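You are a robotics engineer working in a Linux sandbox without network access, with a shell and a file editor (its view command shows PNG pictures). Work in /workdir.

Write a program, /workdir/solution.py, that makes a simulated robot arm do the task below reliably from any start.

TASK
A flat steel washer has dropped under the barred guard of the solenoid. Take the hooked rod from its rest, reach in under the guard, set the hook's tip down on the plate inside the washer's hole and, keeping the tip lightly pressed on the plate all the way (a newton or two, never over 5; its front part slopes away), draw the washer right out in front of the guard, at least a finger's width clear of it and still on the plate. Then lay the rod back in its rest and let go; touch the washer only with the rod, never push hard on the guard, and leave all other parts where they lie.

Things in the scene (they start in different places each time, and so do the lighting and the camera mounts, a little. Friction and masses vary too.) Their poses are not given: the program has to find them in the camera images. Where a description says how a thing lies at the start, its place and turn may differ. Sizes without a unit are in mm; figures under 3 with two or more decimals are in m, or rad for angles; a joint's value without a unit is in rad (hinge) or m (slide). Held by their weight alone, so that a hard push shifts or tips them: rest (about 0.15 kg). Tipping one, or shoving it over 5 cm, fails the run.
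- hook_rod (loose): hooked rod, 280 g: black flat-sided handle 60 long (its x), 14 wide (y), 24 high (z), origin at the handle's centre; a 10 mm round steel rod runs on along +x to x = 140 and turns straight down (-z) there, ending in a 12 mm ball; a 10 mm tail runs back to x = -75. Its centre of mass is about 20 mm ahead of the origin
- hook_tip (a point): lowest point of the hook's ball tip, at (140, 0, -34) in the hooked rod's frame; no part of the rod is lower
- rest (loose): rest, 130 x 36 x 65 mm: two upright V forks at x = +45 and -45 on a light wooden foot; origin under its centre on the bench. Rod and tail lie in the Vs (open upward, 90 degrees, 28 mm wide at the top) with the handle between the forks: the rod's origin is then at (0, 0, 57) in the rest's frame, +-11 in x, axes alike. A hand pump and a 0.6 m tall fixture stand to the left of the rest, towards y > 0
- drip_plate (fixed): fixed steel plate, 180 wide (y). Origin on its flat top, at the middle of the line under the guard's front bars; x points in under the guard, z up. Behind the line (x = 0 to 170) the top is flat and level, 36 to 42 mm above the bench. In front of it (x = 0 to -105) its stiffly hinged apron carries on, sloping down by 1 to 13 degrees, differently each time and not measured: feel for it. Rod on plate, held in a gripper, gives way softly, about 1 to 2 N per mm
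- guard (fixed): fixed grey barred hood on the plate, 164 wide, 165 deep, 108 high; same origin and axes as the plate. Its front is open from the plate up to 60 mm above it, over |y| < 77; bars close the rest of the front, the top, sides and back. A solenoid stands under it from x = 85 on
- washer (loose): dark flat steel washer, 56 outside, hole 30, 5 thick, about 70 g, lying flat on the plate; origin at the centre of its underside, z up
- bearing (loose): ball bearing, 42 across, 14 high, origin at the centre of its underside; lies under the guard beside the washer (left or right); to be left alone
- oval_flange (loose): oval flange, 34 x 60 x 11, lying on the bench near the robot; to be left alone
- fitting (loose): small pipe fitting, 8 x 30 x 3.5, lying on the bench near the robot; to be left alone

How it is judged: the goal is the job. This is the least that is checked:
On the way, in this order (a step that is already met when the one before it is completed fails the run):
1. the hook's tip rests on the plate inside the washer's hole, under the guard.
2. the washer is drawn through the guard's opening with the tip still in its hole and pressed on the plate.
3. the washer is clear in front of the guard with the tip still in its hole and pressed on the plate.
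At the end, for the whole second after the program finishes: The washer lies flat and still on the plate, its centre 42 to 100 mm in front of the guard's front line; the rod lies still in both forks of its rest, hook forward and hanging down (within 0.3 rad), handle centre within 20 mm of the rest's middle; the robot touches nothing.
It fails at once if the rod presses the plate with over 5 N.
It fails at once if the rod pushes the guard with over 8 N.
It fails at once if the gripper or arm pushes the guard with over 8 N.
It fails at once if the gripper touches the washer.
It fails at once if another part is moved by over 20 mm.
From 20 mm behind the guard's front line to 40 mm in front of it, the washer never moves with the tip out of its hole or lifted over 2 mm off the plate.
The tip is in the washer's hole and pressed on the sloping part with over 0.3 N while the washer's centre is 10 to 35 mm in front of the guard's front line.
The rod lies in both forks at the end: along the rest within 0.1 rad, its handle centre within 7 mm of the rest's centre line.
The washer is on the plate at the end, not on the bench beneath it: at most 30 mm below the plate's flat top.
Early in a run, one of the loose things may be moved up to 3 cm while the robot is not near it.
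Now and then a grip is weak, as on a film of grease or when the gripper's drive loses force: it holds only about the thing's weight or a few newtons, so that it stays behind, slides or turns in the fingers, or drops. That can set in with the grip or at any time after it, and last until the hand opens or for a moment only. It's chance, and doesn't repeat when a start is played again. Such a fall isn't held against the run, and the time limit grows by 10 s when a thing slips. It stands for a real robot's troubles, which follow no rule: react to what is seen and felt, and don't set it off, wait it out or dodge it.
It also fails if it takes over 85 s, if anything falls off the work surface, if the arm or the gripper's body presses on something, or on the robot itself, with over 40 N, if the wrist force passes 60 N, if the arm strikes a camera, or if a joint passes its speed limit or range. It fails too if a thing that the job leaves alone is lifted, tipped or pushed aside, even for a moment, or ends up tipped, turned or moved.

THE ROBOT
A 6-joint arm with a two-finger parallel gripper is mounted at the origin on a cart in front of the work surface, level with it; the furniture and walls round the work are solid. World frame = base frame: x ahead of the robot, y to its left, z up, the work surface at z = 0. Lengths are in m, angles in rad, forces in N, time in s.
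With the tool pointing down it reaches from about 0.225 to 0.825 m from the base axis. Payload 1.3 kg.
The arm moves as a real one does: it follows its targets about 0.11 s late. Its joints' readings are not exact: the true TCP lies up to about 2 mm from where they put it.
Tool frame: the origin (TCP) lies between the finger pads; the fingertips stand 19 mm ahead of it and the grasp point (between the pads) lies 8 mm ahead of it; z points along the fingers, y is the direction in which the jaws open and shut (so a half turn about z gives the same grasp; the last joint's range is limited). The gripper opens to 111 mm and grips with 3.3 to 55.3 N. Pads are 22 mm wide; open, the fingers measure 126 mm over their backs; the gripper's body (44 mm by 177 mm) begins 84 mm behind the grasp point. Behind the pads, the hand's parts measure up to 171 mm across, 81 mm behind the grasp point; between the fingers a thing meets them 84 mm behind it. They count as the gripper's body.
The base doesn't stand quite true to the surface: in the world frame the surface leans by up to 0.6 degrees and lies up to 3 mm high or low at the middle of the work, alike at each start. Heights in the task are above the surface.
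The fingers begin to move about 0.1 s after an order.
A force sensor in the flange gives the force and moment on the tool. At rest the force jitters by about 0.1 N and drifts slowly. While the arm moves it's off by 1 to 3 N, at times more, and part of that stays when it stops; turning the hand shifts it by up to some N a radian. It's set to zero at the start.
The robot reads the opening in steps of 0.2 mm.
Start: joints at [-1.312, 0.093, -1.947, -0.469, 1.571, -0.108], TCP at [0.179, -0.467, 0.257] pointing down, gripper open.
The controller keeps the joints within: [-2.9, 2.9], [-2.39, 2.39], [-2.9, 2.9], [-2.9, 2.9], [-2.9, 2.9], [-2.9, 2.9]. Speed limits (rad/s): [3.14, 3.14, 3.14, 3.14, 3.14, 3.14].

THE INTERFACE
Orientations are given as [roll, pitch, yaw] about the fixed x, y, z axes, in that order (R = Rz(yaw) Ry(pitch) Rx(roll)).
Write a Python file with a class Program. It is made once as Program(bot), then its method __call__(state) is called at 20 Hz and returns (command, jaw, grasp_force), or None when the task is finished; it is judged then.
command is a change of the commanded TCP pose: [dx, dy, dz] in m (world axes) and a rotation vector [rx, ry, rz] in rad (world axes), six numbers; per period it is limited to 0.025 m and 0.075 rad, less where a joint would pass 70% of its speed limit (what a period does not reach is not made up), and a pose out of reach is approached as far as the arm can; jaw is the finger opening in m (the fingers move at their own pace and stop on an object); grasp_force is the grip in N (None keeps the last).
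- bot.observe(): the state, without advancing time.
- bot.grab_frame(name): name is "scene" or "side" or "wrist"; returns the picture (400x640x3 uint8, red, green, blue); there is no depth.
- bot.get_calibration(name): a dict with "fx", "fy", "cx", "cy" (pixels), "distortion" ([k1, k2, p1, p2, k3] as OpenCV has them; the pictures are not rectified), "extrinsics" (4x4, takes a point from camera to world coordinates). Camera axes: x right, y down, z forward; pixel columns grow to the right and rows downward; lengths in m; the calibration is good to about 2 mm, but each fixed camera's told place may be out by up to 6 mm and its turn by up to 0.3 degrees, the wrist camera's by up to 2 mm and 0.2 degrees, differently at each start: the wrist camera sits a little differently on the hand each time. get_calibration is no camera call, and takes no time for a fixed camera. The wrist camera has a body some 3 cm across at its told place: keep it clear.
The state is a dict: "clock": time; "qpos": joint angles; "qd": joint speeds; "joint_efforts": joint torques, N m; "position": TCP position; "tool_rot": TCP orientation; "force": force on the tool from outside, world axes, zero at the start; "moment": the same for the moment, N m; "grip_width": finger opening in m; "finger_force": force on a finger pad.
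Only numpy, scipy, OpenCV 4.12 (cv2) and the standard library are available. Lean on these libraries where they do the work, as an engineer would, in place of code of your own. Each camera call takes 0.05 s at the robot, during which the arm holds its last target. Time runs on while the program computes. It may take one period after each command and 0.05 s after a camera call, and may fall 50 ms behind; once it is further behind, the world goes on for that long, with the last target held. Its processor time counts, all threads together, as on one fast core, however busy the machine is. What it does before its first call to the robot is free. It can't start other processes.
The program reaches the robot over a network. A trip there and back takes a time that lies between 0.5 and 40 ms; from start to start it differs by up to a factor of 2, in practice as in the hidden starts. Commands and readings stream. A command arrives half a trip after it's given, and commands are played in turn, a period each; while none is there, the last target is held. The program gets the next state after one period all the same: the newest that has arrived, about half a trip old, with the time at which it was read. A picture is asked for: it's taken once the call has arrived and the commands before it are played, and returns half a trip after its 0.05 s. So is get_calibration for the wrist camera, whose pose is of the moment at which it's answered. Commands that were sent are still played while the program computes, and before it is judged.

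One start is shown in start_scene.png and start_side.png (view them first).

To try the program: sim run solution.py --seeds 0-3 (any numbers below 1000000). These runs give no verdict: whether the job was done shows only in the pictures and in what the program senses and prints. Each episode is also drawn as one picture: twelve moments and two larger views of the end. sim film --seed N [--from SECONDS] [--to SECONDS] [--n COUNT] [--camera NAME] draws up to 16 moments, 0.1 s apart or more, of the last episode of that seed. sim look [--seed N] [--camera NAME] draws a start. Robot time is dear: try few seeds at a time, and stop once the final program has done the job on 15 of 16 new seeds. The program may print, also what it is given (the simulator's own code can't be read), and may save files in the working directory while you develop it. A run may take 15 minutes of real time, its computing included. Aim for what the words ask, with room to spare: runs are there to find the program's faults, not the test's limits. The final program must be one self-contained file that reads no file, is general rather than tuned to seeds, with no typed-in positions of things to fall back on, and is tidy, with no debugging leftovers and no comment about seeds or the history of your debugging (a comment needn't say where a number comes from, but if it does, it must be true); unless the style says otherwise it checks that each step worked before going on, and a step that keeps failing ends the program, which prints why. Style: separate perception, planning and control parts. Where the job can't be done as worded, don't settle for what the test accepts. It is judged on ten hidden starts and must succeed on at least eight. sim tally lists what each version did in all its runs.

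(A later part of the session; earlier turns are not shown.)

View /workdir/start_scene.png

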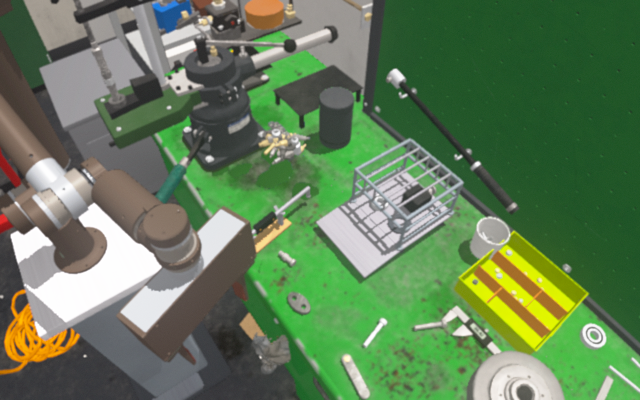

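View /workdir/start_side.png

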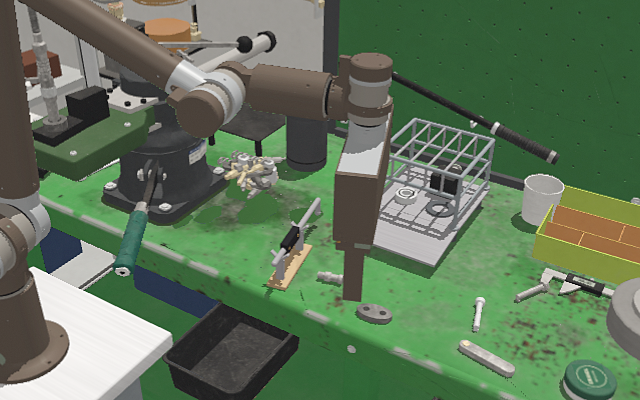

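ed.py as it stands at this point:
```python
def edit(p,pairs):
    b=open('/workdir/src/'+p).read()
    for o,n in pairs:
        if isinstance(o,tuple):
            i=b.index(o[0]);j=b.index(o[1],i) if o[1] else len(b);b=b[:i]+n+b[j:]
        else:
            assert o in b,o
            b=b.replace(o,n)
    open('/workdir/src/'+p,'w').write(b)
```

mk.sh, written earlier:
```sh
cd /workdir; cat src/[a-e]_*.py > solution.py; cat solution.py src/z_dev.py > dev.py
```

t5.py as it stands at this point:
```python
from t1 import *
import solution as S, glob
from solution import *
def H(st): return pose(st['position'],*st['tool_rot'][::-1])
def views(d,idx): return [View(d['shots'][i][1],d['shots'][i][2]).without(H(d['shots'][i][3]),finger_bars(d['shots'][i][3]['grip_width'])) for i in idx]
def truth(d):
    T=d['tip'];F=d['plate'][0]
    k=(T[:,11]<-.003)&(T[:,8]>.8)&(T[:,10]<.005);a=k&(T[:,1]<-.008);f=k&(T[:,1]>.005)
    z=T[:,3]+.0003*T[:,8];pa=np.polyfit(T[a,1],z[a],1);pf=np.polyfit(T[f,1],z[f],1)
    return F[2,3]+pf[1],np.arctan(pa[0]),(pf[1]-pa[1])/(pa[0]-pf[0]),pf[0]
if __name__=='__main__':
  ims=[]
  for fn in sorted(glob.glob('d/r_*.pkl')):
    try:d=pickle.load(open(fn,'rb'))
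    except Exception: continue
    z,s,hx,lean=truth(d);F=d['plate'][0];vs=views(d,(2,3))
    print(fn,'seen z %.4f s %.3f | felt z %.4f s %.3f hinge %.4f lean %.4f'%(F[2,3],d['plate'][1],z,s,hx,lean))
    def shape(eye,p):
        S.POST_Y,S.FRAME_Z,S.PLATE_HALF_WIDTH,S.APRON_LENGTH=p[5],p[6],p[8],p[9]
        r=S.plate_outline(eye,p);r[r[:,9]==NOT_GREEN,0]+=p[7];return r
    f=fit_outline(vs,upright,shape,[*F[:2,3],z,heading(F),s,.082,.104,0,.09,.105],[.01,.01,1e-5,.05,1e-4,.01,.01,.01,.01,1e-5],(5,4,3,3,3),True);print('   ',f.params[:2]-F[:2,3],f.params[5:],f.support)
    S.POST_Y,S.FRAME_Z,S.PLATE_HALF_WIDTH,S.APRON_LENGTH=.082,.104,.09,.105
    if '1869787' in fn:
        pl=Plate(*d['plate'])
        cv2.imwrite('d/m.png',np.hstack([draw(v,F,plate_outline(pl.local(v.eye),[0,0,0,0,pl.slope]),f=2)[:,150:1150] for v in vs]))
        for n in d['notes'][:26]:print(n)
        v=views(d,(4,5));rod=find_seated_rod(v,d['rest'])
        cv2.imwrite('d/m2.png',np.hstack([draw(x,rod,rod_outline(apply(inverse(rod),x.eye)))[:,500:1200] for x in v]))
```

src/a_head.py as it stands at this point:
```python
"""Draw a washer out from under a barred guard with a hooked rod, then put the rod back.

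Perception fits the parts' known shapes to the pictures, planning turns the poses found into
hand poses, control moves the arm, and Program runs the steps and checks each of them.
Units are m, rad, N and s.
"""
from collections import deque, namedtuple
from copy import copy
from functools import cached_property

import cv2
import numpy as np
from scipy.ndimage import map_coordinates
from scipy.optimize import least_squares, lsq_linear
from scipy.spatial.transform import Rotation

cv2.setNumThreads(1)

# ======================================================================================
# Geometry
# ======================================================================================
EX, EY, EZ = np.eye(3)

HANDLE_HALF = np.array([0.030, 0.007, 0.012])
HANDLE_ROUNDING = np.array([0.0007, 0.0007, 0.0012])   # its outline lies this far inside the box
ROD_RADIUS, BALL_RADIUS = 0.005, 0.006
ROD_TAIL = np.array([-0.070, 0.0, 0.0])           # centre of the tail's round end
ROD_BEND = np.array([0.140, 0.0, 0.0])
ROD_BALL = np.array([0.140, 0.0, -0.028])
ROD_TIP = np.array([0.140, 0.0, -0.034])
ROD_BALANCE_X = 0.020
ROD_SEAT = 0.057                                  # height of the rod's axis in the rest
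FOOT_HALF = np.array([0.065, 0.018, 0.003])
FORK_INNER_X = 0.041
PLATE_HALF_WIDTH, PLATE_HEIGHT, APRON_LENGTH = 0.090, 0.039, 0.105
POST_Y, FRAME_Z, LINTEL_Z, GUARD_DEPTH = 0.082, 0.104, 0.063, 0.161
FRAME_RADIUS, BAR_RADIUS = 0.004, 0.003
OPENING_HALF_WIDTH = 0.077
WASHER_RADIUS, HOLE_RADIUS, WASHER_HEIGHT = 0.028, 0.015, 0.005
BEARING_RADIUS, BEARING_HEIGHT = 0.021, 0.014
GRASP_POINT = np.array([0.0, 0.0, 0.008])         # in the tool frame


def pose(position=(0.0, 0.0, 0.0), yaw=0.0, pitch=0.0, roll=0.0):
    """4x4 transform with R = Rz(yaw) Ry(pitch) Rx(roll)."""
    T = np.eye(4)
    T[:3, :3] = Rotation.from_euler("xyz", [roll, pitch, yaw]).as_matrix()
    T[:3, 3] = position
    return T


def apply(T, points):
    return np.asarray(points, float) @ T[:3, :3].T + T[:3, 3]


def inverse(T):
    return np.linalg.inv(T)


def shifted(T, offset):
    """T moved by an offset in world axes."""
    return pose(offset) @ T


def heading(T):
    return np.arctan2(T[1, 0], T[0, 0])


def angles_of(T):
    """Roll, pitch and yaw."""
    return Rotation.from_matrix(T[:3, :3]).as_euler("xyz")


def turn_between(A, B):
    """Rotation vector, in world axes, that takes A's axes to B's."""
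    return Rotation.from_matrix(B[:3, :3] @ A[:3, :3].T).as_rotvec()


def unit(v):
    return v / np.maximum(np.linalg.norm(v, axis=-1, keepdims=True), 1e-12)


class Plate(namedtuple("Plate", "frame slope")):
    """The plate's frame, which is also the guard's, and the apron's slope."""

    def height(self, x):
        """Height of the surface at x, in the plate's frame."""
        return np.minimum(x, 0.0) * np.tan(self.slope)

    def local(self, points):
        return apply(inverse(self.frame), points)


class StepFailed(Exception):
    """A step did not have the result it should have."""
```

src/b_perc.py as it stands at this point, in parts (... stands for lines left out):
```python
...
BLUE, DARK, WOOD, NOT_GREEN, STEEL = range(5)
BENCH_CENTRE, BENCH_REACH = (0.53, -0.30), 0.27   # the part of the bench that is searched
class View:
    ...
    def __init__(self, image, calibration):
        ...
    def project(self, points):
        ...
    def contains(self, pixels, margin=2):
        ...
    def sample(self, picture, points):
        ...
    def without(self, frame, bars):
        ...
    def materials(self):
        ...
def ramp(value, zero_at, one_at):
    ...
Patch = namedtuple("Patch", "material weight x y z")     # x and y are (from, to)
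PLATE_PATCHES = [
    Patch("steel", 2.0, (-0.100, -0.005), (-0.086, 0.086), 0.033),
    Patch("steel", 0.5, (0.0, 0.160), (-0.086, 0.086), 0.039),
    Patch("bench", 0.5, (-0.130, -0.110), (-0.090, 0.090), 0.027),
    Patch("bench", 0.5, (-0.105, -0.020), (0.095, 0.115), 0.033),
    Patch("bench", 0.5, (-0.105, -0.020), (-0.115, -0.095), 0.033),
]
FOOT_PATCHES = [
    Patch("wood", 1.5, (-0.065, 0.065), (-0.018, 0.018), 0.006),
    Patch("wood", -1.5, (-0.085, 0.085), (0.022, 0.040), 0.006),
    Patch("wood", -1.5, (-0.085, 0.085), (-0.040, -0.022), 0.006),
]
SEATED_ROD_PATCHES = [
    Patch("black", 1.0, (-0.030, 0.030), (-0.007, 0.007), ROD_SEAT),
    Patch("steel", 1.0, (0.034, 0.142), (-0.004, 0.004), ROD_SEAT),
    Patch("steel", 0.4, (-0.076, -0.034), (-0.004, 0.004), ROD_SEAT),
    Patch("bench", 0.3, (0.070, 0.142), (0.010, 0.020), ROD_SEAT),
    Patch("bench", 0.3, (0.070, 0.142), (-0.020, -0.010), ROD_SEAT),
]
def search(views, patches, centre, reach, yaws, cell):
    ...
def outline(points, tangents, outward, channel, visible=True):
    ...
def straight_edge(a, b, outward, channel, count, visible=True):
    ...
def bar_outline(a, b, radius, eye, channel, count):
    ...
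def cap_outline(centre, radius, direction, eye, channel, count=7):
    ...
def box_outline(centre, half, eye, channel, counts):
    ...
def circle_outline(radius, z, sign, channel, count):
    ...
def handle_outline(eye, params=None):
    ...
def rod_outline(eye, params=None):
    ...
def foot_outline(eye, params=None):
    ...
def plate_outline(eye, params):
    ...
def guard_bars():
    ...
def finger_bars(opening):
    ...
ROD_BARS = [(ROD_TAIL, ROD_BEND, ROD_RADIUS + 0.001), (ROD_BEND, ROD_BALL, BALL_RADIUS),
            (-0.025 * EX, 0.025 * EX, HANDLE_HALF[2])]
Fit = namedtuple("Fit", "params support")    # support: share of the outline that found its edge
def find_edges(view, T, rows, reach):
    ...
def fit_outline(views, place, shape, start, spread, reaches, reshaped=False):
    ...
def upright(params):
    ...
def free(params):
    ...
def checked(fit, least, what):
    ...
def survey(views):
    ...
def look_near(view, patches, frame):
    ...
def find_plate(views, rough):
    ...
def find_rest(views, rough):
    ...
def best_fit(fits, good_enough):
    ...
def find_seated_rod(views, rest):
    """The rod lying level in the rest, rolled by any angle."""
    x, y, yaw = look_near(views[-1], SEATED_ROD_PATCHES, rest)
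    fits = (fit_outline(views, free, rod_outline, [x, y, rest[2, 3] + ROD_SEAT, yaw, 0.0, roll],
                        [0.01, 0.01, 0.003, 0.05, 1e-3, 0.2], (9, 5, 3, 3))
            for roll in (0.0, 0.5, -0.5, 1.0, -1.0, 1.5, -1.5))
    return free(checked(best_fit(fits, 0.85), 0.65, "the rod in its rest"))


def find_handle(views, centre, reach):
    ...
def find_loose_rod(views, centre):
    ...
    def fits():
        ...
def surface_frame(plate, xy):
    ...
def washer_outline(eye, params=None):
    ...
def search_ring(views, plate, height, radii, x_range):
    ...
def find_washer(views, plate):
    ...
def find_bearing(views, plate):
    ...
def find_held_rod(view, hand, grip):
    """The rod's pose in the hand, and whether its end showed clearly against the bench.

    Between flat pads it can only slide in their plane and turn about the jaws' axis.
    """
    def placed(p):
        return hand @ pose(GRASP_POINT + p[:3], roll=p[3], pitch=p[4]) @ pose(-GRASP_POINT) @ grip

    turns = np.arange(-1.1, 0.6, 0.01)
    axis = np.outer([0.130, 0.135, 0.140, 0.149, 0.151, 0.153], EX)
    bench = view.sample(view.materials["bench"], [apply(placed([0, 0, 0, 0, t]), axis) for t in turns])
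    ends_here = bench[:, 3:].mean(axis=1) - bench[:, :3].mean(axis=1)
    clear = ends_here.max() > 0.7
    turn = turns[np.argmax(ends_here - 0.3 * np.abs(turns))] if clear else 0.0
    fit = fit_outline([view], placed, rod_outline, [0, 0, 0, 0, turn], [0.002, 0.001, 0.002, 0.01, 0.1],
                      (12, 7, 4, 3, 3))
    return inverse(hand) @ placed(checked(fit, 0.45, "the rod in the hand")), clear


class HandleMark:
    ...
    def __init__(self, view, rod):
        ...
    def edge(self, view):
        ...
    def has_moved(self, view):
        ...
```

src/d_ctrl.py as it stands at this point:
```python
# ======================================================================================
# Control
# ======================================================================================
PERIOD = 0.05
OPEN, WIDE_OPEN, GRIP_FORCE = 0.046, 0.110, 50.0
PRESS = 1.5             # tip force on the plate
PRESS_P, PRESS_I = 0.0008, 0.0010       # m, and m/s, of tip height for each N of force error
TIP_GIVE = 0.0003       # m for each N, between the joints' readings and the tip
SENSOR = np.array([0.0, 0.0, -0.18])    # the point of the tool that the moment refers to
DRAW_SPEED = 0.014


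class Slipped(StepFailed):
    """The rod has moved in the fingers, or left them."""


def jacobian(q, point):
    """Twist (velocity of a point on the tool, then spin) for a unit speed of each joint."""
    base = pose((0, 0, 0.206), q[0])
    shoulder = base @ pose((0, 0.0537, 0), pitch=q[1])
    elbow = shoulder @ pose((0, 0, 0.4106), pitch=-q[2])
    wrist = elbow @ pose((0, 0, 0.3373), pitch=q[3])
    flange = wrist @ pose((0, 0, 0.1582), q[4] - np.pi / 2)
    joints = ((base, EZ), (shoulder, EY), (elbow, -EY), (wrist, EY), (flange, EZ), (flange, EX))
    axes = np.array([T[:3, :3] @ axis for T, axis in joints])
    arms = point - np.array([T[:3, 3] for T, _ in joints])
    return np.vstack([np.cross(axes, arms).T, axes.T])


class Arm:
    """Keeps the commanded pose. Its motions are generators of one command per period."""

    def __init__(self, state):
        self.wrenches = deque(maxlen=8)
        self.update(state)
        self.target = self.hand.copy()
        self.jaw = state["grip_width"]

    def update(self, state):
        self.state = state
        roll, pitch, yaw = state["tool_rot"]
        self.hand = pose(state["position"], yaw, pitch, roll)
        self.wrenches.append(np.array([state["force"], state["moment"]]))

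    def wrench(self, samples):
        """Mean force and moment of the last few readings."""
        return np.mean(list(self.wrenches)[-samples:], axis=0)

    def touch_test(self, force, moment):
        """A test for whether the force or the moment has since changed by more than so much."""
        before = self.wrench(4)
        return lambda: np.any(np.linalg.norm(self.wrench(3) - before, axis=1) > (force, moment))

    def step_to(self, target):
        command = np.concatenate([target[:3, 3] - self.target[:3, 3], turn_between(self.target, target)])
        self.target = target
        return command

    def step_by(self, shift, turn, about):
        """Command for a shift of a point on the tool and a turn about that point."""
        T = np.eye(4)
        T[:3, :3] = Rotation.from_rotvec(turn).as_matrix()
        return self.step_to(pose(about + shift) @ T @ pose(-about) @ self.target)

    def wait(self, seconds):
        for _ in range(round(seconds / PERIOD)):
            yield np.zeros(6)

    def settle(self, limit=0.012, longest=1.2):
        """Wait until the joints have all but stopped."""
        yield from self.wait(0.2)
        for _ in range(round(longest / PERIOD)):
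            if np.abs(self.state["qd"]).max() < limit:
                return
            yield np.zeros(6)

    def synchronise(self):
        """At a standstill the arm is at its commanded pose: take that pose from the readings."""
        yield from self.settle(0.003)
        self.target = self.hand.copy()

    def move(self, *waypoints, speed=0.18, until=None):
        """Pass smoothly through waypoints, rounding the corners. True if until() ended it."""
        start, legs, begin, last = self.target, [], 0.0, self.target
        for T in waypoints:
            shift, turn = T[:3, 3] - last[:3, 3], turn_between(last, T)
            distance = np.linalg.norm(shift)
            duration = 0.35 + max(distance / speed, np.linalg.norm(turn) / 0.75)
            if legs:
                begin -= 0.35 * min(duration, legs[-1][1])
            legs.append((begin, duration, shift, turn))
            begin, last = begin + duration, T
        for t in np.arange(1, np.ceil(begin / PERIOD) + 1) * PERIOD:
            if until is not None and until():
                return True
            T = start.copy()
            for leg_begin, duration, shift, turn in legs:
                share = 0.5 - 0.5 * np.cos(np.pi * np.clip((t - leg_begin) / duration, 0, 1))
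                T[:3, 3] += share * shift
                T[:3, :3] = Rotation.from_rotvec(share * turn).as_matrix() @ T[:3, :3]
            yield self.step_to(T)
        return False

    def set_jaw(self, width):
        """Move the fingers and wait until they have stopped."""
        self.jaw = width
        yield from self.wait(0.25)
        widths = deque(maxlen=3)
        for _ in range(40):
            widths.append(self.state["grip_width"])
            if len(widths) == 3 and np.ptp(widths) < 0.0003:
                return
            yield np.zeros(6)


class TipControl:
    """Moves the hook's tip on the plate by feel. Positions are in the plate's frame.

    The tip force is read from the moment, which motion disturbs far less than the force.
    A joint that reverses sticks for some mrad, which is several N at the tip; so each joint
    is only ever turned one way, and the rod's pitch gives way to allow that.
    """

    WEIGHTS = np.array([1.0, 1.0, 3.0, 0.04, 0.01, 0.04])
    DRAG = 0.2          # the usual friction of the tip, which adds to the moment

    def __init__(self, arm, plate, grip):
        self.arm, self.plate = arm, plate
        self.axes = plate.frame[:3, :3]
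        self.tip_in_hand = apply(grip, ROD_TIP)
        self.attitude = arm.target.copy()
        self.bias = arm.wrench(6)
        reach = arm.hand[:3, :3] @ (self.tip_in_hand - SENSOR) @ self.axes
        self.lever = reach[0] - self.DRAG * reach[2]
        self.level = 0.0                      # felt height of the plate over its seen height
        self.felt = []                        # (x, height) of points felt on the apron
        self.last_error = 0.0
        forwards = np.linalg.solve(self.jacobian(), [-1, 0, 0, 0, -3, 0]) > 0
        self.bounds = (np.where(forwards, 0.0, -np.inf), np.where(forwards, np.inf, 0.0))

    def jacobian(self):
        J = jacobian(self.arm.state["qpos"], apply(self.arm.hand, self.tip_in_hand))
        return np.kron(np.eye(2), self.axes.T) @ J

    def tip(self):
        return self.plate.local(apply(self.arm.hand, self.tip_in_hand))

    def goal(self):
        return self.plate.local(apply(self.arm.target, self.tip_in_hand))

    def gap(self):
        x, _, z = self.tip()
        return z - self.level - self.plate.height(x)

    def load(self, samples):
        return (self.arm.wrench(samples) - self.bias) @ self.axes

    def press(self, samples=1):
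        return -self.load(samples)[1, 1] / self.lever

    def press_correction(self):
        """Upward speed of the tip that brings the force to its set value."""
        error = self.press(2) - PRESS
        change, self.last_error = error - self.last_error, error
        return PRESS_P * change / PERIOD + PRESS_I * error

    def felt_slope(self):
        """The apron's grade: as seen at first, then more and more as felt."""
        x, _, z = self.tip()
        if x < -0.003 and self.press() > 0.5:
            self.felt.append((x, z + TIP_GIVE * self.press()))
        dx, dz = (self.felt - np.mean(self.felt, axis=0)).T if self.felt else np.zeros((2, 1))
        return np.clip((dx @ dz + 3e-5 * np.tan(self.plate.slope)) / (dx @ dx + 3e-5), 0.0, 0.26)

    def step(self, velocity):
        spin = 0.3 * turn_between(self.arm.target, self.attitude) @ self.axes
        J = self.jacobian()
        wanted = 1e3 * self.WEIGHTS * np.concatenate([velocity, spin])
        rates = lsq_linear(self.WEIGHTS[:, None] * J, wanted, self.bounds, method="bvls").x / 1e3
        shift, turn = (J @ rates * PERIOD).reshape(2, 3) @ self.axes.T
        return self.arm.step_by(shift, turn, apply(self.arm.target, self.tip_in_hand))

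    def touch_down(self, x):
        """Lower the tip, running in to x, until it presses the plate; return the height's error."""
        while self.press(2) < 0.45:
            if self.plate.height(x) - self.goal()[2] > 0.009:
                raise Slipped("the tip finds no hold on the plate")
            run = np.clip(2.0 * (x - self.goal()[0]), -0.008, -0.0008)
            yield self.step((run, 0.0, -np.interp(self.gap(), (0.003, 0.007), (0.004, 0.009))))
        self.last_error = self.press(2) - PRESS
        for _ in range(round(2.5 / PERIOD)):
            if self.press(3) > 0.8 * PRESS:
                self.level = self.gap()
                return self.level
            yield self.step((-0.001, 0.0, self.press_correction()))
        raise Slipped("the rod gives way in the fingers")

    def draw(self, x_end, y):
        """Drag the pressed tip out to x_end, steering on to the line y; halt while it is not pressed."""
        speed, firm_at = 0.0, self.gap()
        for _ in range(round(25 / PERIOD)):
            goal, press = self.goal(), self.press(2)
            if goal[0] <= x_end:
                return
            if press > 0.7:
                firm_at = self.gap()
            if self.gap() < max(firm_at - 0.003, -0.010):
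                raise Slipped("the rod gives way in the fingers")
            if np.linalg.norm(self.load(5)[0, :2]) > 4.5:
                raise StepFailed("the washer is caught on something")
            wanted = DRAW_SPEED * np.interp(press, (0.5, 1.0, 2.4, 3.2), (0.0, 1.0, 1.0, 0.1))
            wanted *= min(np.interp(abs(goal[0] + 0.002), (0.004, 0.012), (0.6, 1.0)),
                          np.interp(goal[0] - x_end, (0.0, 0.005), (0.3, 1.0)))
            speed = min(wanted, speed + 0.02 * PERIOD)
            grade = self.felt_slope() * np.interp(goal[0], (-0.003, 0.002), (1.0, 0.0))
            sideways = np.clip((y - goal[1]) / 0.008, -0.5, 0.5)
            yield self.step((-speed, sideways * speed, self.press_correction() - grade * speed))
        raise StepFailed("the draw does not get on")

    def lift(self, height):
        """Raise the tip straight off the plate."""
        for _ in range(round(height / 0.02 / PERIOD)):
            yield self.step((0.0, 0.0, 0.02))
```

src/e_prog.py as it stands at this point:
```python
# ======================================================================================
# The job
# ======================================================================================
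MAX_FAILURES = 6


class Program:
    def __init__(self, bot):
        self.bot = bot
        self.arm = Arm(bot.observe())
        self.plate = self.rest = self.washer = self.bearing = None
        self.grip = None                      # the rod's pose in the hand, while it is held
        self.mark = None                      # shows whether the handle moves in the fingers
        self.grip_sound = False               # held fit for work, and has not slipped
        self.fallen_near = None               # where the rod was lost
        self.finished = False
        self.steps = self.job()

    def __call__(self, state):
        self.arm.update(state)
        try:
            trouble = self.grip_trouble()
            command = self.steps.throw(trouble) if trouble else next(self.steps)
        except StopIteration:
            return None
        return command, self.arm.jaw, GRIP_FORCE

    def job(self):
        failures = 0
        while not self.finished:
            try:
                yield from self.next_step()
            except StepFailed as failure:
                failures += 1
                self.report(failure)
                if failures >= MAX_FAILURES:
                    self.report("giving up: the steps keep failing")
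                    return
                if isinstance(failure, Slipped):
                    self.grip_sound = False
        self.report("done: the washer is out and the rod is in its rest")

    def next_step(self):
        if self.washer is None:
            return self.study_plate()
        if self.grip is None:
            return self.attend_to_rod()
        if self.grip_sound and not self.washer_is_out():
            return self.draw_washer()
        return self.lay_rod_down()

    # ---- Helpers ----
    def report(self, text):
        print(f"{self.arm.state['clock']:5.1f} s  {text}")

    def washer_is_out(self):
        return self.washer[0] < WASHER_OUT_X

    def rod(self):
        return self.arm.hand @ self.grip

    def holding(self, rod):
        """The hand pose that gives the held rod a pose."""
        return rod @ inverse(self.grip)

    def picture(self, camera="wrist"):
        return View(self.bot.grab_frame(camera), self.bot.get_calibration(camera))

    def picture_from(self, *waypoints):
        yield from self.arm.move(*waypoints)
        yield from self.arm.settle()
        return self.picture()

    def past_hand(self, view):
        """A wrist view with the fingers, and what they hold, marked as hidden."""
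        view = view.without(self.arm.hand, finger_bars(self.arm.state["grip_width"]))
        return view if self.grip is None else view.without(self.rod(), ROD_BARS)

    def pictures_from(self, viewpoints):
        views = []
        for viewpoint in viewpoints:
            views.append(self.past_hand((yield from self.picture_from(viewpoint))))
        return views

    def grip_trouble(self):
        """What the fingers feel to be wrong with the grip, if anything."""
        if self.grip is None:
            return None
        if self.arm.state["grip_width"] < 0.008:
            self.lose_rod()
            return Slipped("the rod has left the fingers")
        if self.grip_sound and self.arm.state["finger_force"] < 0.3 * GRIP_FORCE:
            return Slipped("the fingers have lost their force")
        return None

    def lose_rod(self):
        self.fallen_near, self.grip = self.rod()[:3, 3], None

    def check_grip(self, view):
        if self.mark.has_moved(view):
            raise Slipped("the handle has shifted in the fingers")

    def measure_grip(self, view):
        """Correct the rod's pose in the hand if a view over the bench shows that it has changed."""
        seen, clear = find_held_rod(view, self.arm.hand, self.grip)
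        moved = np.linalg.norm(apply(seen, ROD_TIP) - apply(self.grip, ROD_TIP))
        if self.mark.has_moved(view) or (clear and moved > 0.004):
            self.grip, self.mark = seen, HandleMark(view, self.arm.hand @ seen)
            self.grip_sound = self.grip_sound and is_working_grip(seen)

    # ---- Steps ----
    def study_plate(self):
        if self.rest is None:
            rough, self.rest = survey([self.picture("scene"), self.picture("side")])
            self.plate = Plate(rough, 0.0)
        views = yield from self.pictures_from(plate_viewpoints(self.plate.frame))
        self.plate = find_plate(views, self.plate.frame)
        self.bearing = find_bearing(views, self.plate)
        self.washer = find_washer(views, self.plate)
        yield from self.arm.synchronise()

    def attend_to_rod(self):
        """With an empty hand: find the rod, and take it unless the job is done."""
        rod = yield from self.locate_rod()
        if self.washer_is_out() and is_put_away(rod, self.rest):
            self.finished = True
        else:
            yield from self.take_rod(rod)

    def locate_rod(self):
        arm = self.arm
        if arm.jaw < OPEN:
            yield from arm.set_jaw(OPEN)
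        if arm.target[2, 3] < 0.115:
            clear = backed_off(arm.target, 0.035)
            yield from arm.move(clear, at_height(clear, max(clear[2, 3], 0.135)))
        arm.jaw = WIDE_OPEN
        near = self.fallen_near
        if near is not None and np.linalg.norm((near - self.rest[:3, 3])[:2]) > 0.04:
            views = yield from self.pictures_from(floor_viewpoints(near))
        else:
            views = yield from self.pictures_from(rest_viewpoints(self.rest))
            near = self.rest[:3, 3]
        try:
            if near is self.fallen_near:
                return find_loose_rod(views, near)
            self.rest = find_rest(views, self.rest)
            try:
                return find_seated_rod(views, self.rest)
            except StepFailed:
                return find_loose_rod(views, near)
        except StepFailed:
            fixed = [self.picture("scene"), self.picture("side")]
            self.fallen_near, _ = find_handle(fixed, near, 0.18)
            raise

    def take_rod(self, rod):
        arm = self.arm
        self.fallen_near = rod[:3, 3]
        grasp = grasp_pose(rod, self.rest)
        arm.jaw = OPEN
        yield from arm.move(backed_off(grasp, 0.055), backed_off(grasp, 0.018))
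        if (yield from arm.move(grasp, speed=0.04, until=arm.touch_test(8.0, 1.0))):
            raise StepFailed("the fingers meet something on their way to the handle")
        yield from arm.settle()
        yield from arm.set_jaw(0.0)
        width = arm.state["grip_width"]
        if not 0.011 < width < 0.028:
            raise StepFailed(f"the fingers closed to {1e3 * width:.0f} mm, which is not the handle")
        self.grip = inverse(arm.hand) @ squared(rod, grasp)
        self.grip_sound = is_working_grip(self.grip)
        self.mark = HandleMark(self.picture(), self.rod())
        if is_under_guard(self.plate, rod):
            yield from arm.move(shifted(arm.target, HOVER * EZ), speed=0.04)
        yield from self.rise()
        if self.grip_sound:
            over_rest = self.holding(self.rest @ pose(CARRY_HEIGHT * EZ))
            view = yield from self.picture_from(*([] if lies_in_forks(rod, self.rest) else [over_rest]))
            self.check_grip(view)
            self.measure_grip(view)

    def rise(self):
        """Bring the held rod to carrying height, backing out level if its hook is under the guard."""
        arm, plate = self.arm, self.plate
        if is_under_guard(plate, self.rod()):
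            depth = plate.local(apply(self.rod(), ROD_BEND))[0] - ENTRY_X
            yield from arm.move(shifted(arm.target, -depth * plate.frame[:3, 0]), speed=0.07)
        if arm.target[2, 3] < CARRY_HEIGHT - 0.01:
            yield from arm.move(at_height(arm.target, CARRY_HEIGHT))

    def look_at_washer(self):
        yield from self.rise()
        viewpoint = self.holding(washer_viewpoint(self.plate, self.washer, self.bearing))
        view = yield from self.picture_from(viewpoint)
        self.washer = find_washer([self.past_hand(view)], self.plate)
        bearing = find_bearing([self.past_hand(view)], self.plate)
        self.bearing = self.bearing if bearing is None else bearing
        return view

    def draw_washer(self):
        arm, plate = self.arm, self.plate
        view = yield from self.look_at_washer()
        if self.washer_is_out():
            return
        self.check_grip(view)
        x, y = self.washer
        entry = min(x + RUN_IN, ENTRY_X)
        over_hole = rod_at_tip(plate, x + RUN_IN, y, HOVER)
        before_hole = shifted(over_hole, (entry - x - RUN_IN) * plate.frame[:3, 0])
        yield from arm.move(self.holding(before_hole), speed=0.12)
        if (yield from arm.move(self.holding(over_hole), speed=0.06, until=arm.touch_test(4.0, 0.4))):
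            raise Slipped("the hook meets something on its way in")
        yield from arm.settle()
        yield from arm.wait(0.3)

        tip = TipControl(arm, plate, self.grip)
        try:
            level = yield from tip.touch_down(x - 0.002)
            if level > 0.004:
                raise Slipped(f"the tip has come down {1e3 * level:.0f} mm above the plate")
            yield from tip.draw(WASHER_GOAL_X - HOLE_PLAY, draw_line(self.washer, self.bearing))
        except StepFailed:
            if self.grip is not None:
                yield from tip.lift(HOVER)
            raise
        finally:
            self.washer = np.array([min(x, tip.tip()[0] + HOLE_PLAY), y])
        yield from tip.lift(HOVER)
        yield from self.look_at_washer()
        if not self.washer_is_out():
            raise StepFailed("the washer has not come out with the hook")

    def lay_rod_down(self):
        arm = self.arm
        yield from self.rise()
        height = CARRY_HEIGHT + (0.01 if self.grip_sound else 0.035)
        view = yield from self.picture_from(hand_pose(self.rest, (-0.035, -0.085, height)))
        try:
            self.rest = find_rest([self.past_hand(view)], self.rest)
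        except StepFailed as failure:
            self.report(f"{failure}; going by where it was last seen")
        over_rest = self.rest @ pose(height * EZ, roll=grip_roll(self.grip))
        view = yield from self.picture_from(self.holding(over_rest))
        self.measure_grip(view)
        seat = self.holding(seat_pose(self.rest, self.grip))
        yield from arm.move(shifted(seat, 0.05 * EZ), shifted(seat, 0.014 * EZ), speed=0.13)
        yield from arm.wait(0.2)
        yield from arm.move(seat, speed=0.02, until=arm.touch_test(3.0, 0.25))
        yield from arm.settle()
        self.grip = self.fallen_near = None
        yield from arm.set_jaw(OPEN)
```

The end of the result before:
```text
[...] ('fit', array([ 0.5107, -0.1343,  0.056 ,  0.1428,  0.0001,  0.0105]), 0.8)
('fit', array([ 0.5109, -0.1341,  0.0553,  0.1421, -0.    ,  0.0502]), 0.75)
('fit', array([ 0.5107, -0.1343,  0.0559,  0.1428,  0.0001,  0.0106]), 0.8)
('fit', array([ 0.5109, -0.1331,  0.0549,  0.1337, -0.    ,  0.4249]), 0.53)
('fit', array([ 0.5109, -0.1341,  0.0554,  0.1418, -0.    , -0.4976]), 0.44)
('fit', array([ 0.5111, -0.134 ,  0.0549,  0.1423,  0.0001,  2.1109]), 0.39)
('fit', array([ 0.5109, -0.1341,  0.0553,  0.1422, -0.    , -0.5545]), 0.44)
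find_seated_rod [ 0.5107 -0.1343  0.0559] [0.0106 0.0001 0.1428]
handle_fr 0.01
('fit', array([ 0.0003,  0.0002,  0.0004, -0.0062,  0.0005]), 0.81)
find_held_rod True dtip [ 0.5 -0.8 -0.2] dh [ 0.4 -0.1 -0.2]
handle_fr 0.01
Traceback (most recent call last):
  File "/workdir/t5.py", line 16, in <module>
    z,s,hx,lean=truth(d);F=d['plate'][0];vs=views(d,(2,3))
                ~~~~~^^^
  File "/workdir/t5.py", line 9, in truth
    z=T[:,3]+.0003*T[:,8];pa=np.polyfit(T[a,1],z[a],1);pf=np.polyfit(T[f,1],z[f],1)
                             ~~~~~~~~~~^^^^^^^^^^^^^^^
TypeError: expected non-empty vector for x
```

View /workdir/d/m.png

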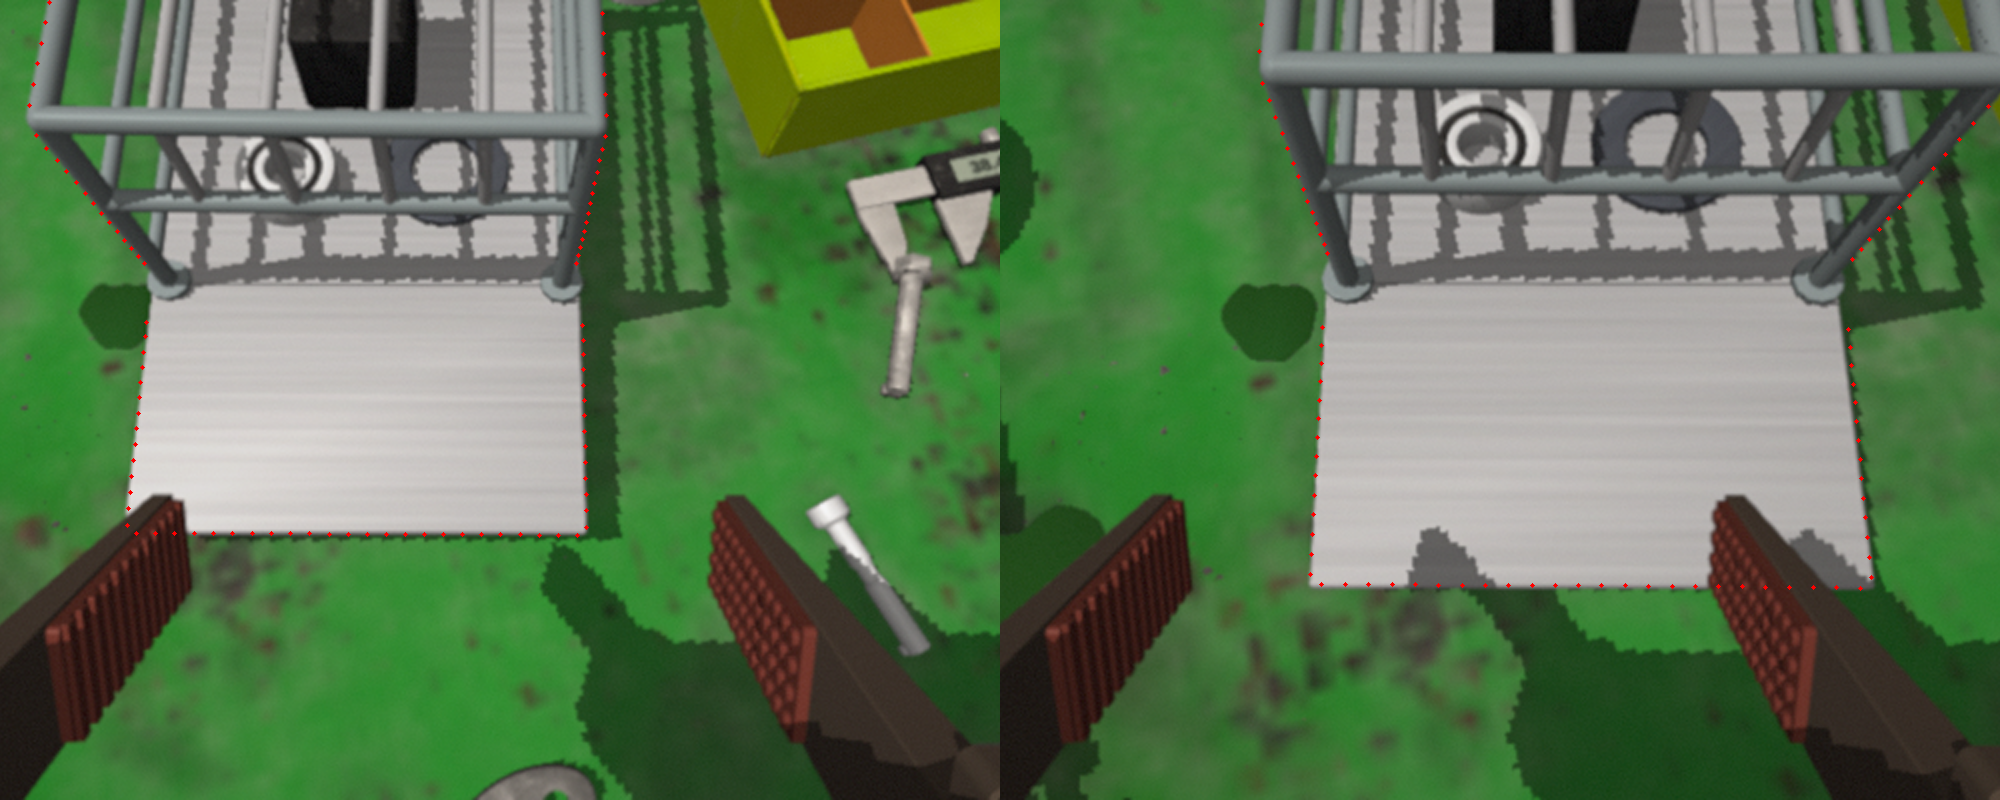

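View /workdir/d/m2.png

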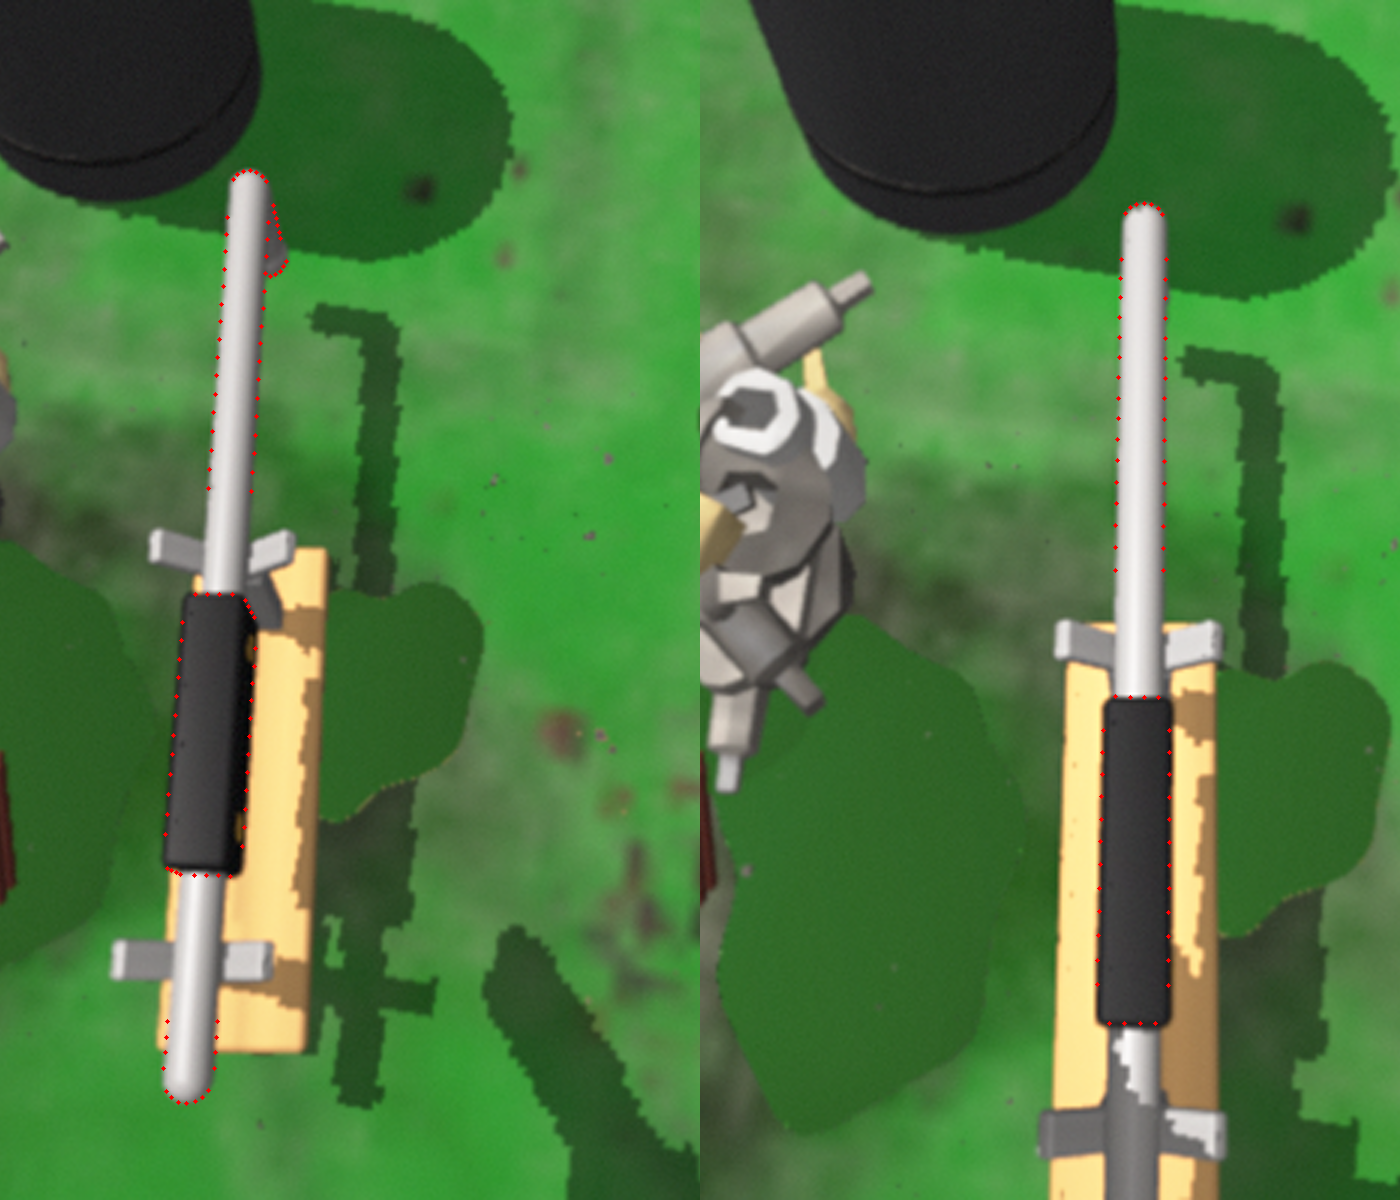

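```bash
cd /workdir; sed -i 's/0.082, 0.104, 0.063, 0.161/0.082, 0.108, 0.063, 0.165/' src/a_head.py; sh mk.sh; cat > t6.py <<'E'
from t5 import *
ims=[]
for fn in sorted(glob.glob('d/r_*.pkl')):
    try:d=pickle.load(open(fn,'rb'));z,s,hx,lean=truth(d)
    except Exception: continue
    F=d['plate'][0];vs=views(d,(2,3));pl=find_plate(vs,F)
    print(fn,'seen z %.4f s %.3f | felt z %.4f s %.3f hinge %.4f lean %.4f'%(pl.frame[2,3],pl.slope,z,s,hx,lean),pl.local(F[:3,3]),find_washer(vs,pl),find_washer(vs[:1],pl),find_washer(vs[1:],pl))
    ims.append(d['shots'][7][1][:,:,::-1]);ims.append(d['shots'][8][1][:,:,::-1]);ims.append(d['shots'][-4][1][:,:,::-1])
cv2.imwrite('d/m.png',np.vstack([np.hstack(ims[i:i+3]) for i in range(0,len(ims),3)]))
E
python3 t6.py
```

View /workdir/d/m.png

```text
d/r_1869787.pkl seen z 0.0388 s 0.059 | felt z 0.0389 s 0.040 hinge 0.0018 lean -0.0002 [-0.     -0.0001  0.0038] [ 0.0551 -0.0323] [ 0.0558 -0.0322] [ 0.0549 -0.0324]
d/r_1965352.pkl seen z 0.0408 s 0.180 | felt z 0.0413 s 0.160 hinge 0.0000 lean -0.0005 [-0.      0.      0.0002] [0.048  0.0352] [0.0488 0.0357] [0.0477 0.0353]
d/r_2030327.pkl seen z 0.0396 s 0.082 | felt z 0.0406 s 0.064 hinge 0.0007 lean -0.0017 [-0.    -0.     0.001] [0.048  0.0367] [0.0482 0.0373] [0.0479 0.0365]
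d/r_2078100.pkl seen z 0.0360 s 0.235 | felt z 0.0353 s 0.213 hinge 0.0007 lean -0.0004 [-0.0001 -0.      0.0009] [0.0461 0.0374] [0.047  0.0378] [0.0457 0.0376]
```

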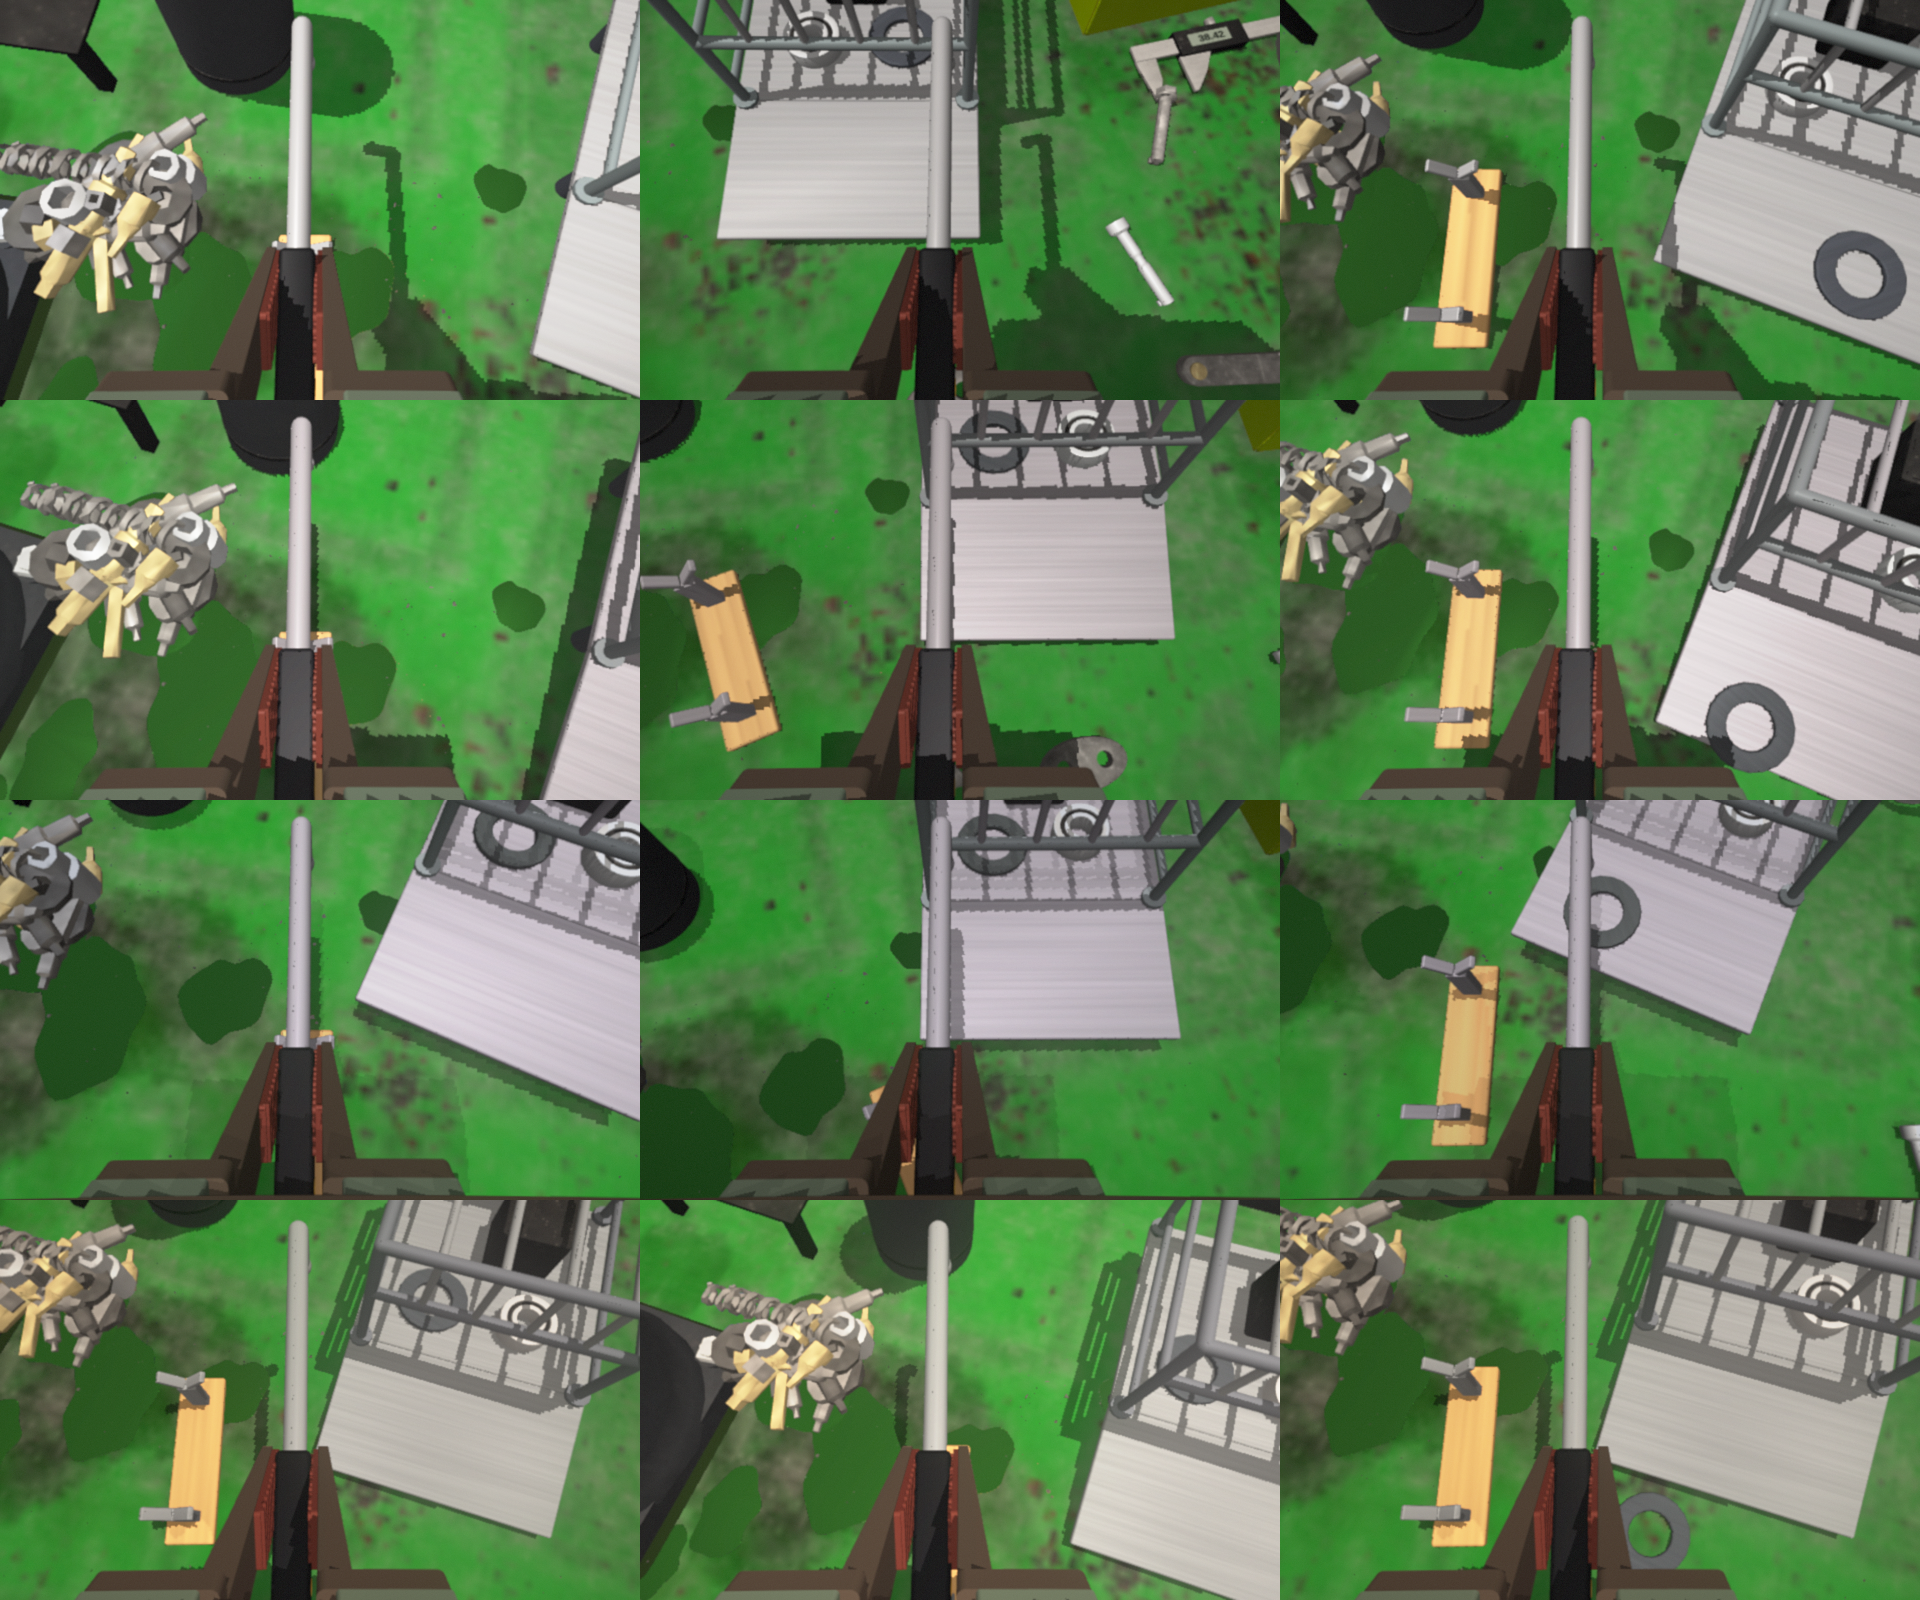

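```bash
cd /workdir; python3 - <<'E'
from ed import edit
edit('b_perc.py',[
('''    bench = view.sample(view.materials["bench"], [apply(placed([0, 0, 0, 0, t]), axis) for t in turns])
    ends_here = bench[:, 3:].mean(axis=1) - bench[:, :3].mean(axis=1)
''','''    no_steel = np.maximum(view.materials["bench"], view.materials["black"])
    beyond = view.sample(no_steel, [apply(placed([0, 0, 0, 0, t]), axis) for t in turns])
    ends_here = beyond[:, 3:].mean(axis=1) - beyond[:, :3].mean(axis=1)
'''),("showed clearly against the bench","showed clearly"),
("for roll in (0.0, 0.5, -0.5, 1.0, -1.0, 1.5, -1.5))\n    return free(checked(best_fit(fits, 0.85)","for roll in (0.0, 0.5, -0.5, 1.0, -1.0, 1.5, -1.5))\n    return free(checked(best_fit(fits, 0.88)"),
])
edit('d_ctrl.py',[
("    def draw(self, x_end, y):","    def draw(self, x_end, y, top_speed=DRAW_SPEED):"),
("wanted = DRAW_SPEED * np.interp(press","wanted = top_speed * np.interp(press"),
("    def lift(self, height):",'''    def hold(self, seconds):
        """Keep the tip pressed where it is."""
        for _ in range(round(seconds / PERIOD)):
            yield self.step((0.0, 0.0, self.press_correction()))

    def lift(self, height):'''),
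])
edit('e_prog.py',[
("            yield from tip.draw(WASHER_GOAL_X - HOLE_PLAY, draw_line(self.washer, self.bearing))\n",
 "            yield from self.draw_and_park(tip, draw_line(self.washer, self.bearing))\n"),
("    def lay_rod_down(self):",'''    def draw_and_park(self, tip, y):
        """Draw the washer to its goal, and see that it lies there without the tip's help.

        On a steep apron it slides ahead and hangs on the tip. It is then brought to rest, so
        that it sticks, and the tip is eased away from it before it is lifted.
        """
        yield from tip.draw(WASHER_GOAL_X + HOLE_PLAY, y)
        for _ in range(6):
            yield from tip.hold(0.8)
            x = find_washer([self.past_hand(self.picture())], self.plate)[0]
            self.report(f"DBG tip {tip.tip()[0]:.4f} washer {x:.4f}")
            if tip.tip()[0] - x > HOLE_PLAY - 0.0025:
                yield from tip.draw(tip.goal()[0] - 0.005, y, 0.008)
            elif x > WASHER_GOAL_X + 0.005:
                yield from tip.draw(WASHER_GOAL_X - HOLE_PLAY, y)
            else:
                return

    def lay_rod_down(self):'''),
])
E
sh mk.sh; sim run dev.py --seeds 1-1;  sim run dev.py --seeds 3-3
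```

```text
seed 1: ran (33.28 s, 0.3 s of it while the program computed)
  peaks (forces smoothed over 0.04 s; joint_speed as a share of its limit): {'wrist_N': 4.04, 'joint_speed': 0.19}
  printed:
     27.5 s  the washer is not to be seen on the plate
     29.1 s  the washer is not to be seen on the plate
     29.8 s  the washer is not to be seen on the plate
     30.5 s  the washer is not to be seen on the plate
     31.1 s  the washer is not to be seen on the plate
     31.8 s  the washer is not to be seen on the plate
     31.8 s  giving up: the steps keep failing
    /workdir/d/r_2078100.pkl
    plate [ 0.6097 -0.3307  0.036 ] 0.03 0.235 rest [ 0.4811 -0.1588  0.0031] 0.34
    ['bearing [ 0.0435 -0.0345]', 'washer [0.0461 0.0374]', 'washer [0.0446 0.0368]', 'bearing None']
    ['e_fr 0.01', 'held_rod True dtip [ 0.6  0.7 -0.5] dh [ 0.4  1.  -1.4]', 'e_fr 0.01', 'e_fr 0.01']
    support [0.94, 0.66, 0.75, 0.88, 0.89, 0.59]
    press 1.32..1.84 max 1.84  Fz mean 2.05 level 0.0 slope 0.21697072045978552
seed 1 drawn, picture: /workdir/pics/film_12_1.png
1 run
seed 3: ran (42.37 s, 0.4 s of it while the program computed)
  peaks (forces smoothed over 0.04 s; joint_speed as a share of its limit): {'wrist_N': 4.07, 'joint_speed': 0.22}
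  printed:
     27.4 s  DBG tip -0.0549 washer -0.0632
     29.6 s  DBG tip -0.0600 washer -0.0630
     40.8 s  done: the washer is out and the rod is in its rest
    /workdir/d/r_1965352.pkl
    plate [ 0.5934 -0.3783  0.0407] -0.08 0.182 rest [ 0.5011 -0.1417  0.0023] 0.32
    ['bearing [ 0.045  -0.0315]', 'washer [0.0481 0.0352]', 'washer [0.0467 0.0339]', 'bearing [ 0.045 -0.033]', 'washer [-0.0632  0.033 ]']
    ['e_fr 0.03', 'held_rod True dtip [-0.1 -0.9  0.1] dh [ 0.2 -0.4  1.3]', 'e_fr 0.03', 'e_fr 0.04', 'held_rod True dtip [-0.5 -0.7 -1.1] dh [-0.  -0.2  0.8]', 'e_fr 0.03']
    support [0.96, 0.74, 0.72, 0.94, 0.87, 0.49, 0.67, 0.62, 0.72, 0.88, 0.89, 0.72, 0.91]
    press 1.37..1.88 max 1.88  Fz mean 1.82 level 0.0 slope 0.1621166261311786
seed 3 drawn, picture: /workdir/pics/film_13_3.png
1 run
```

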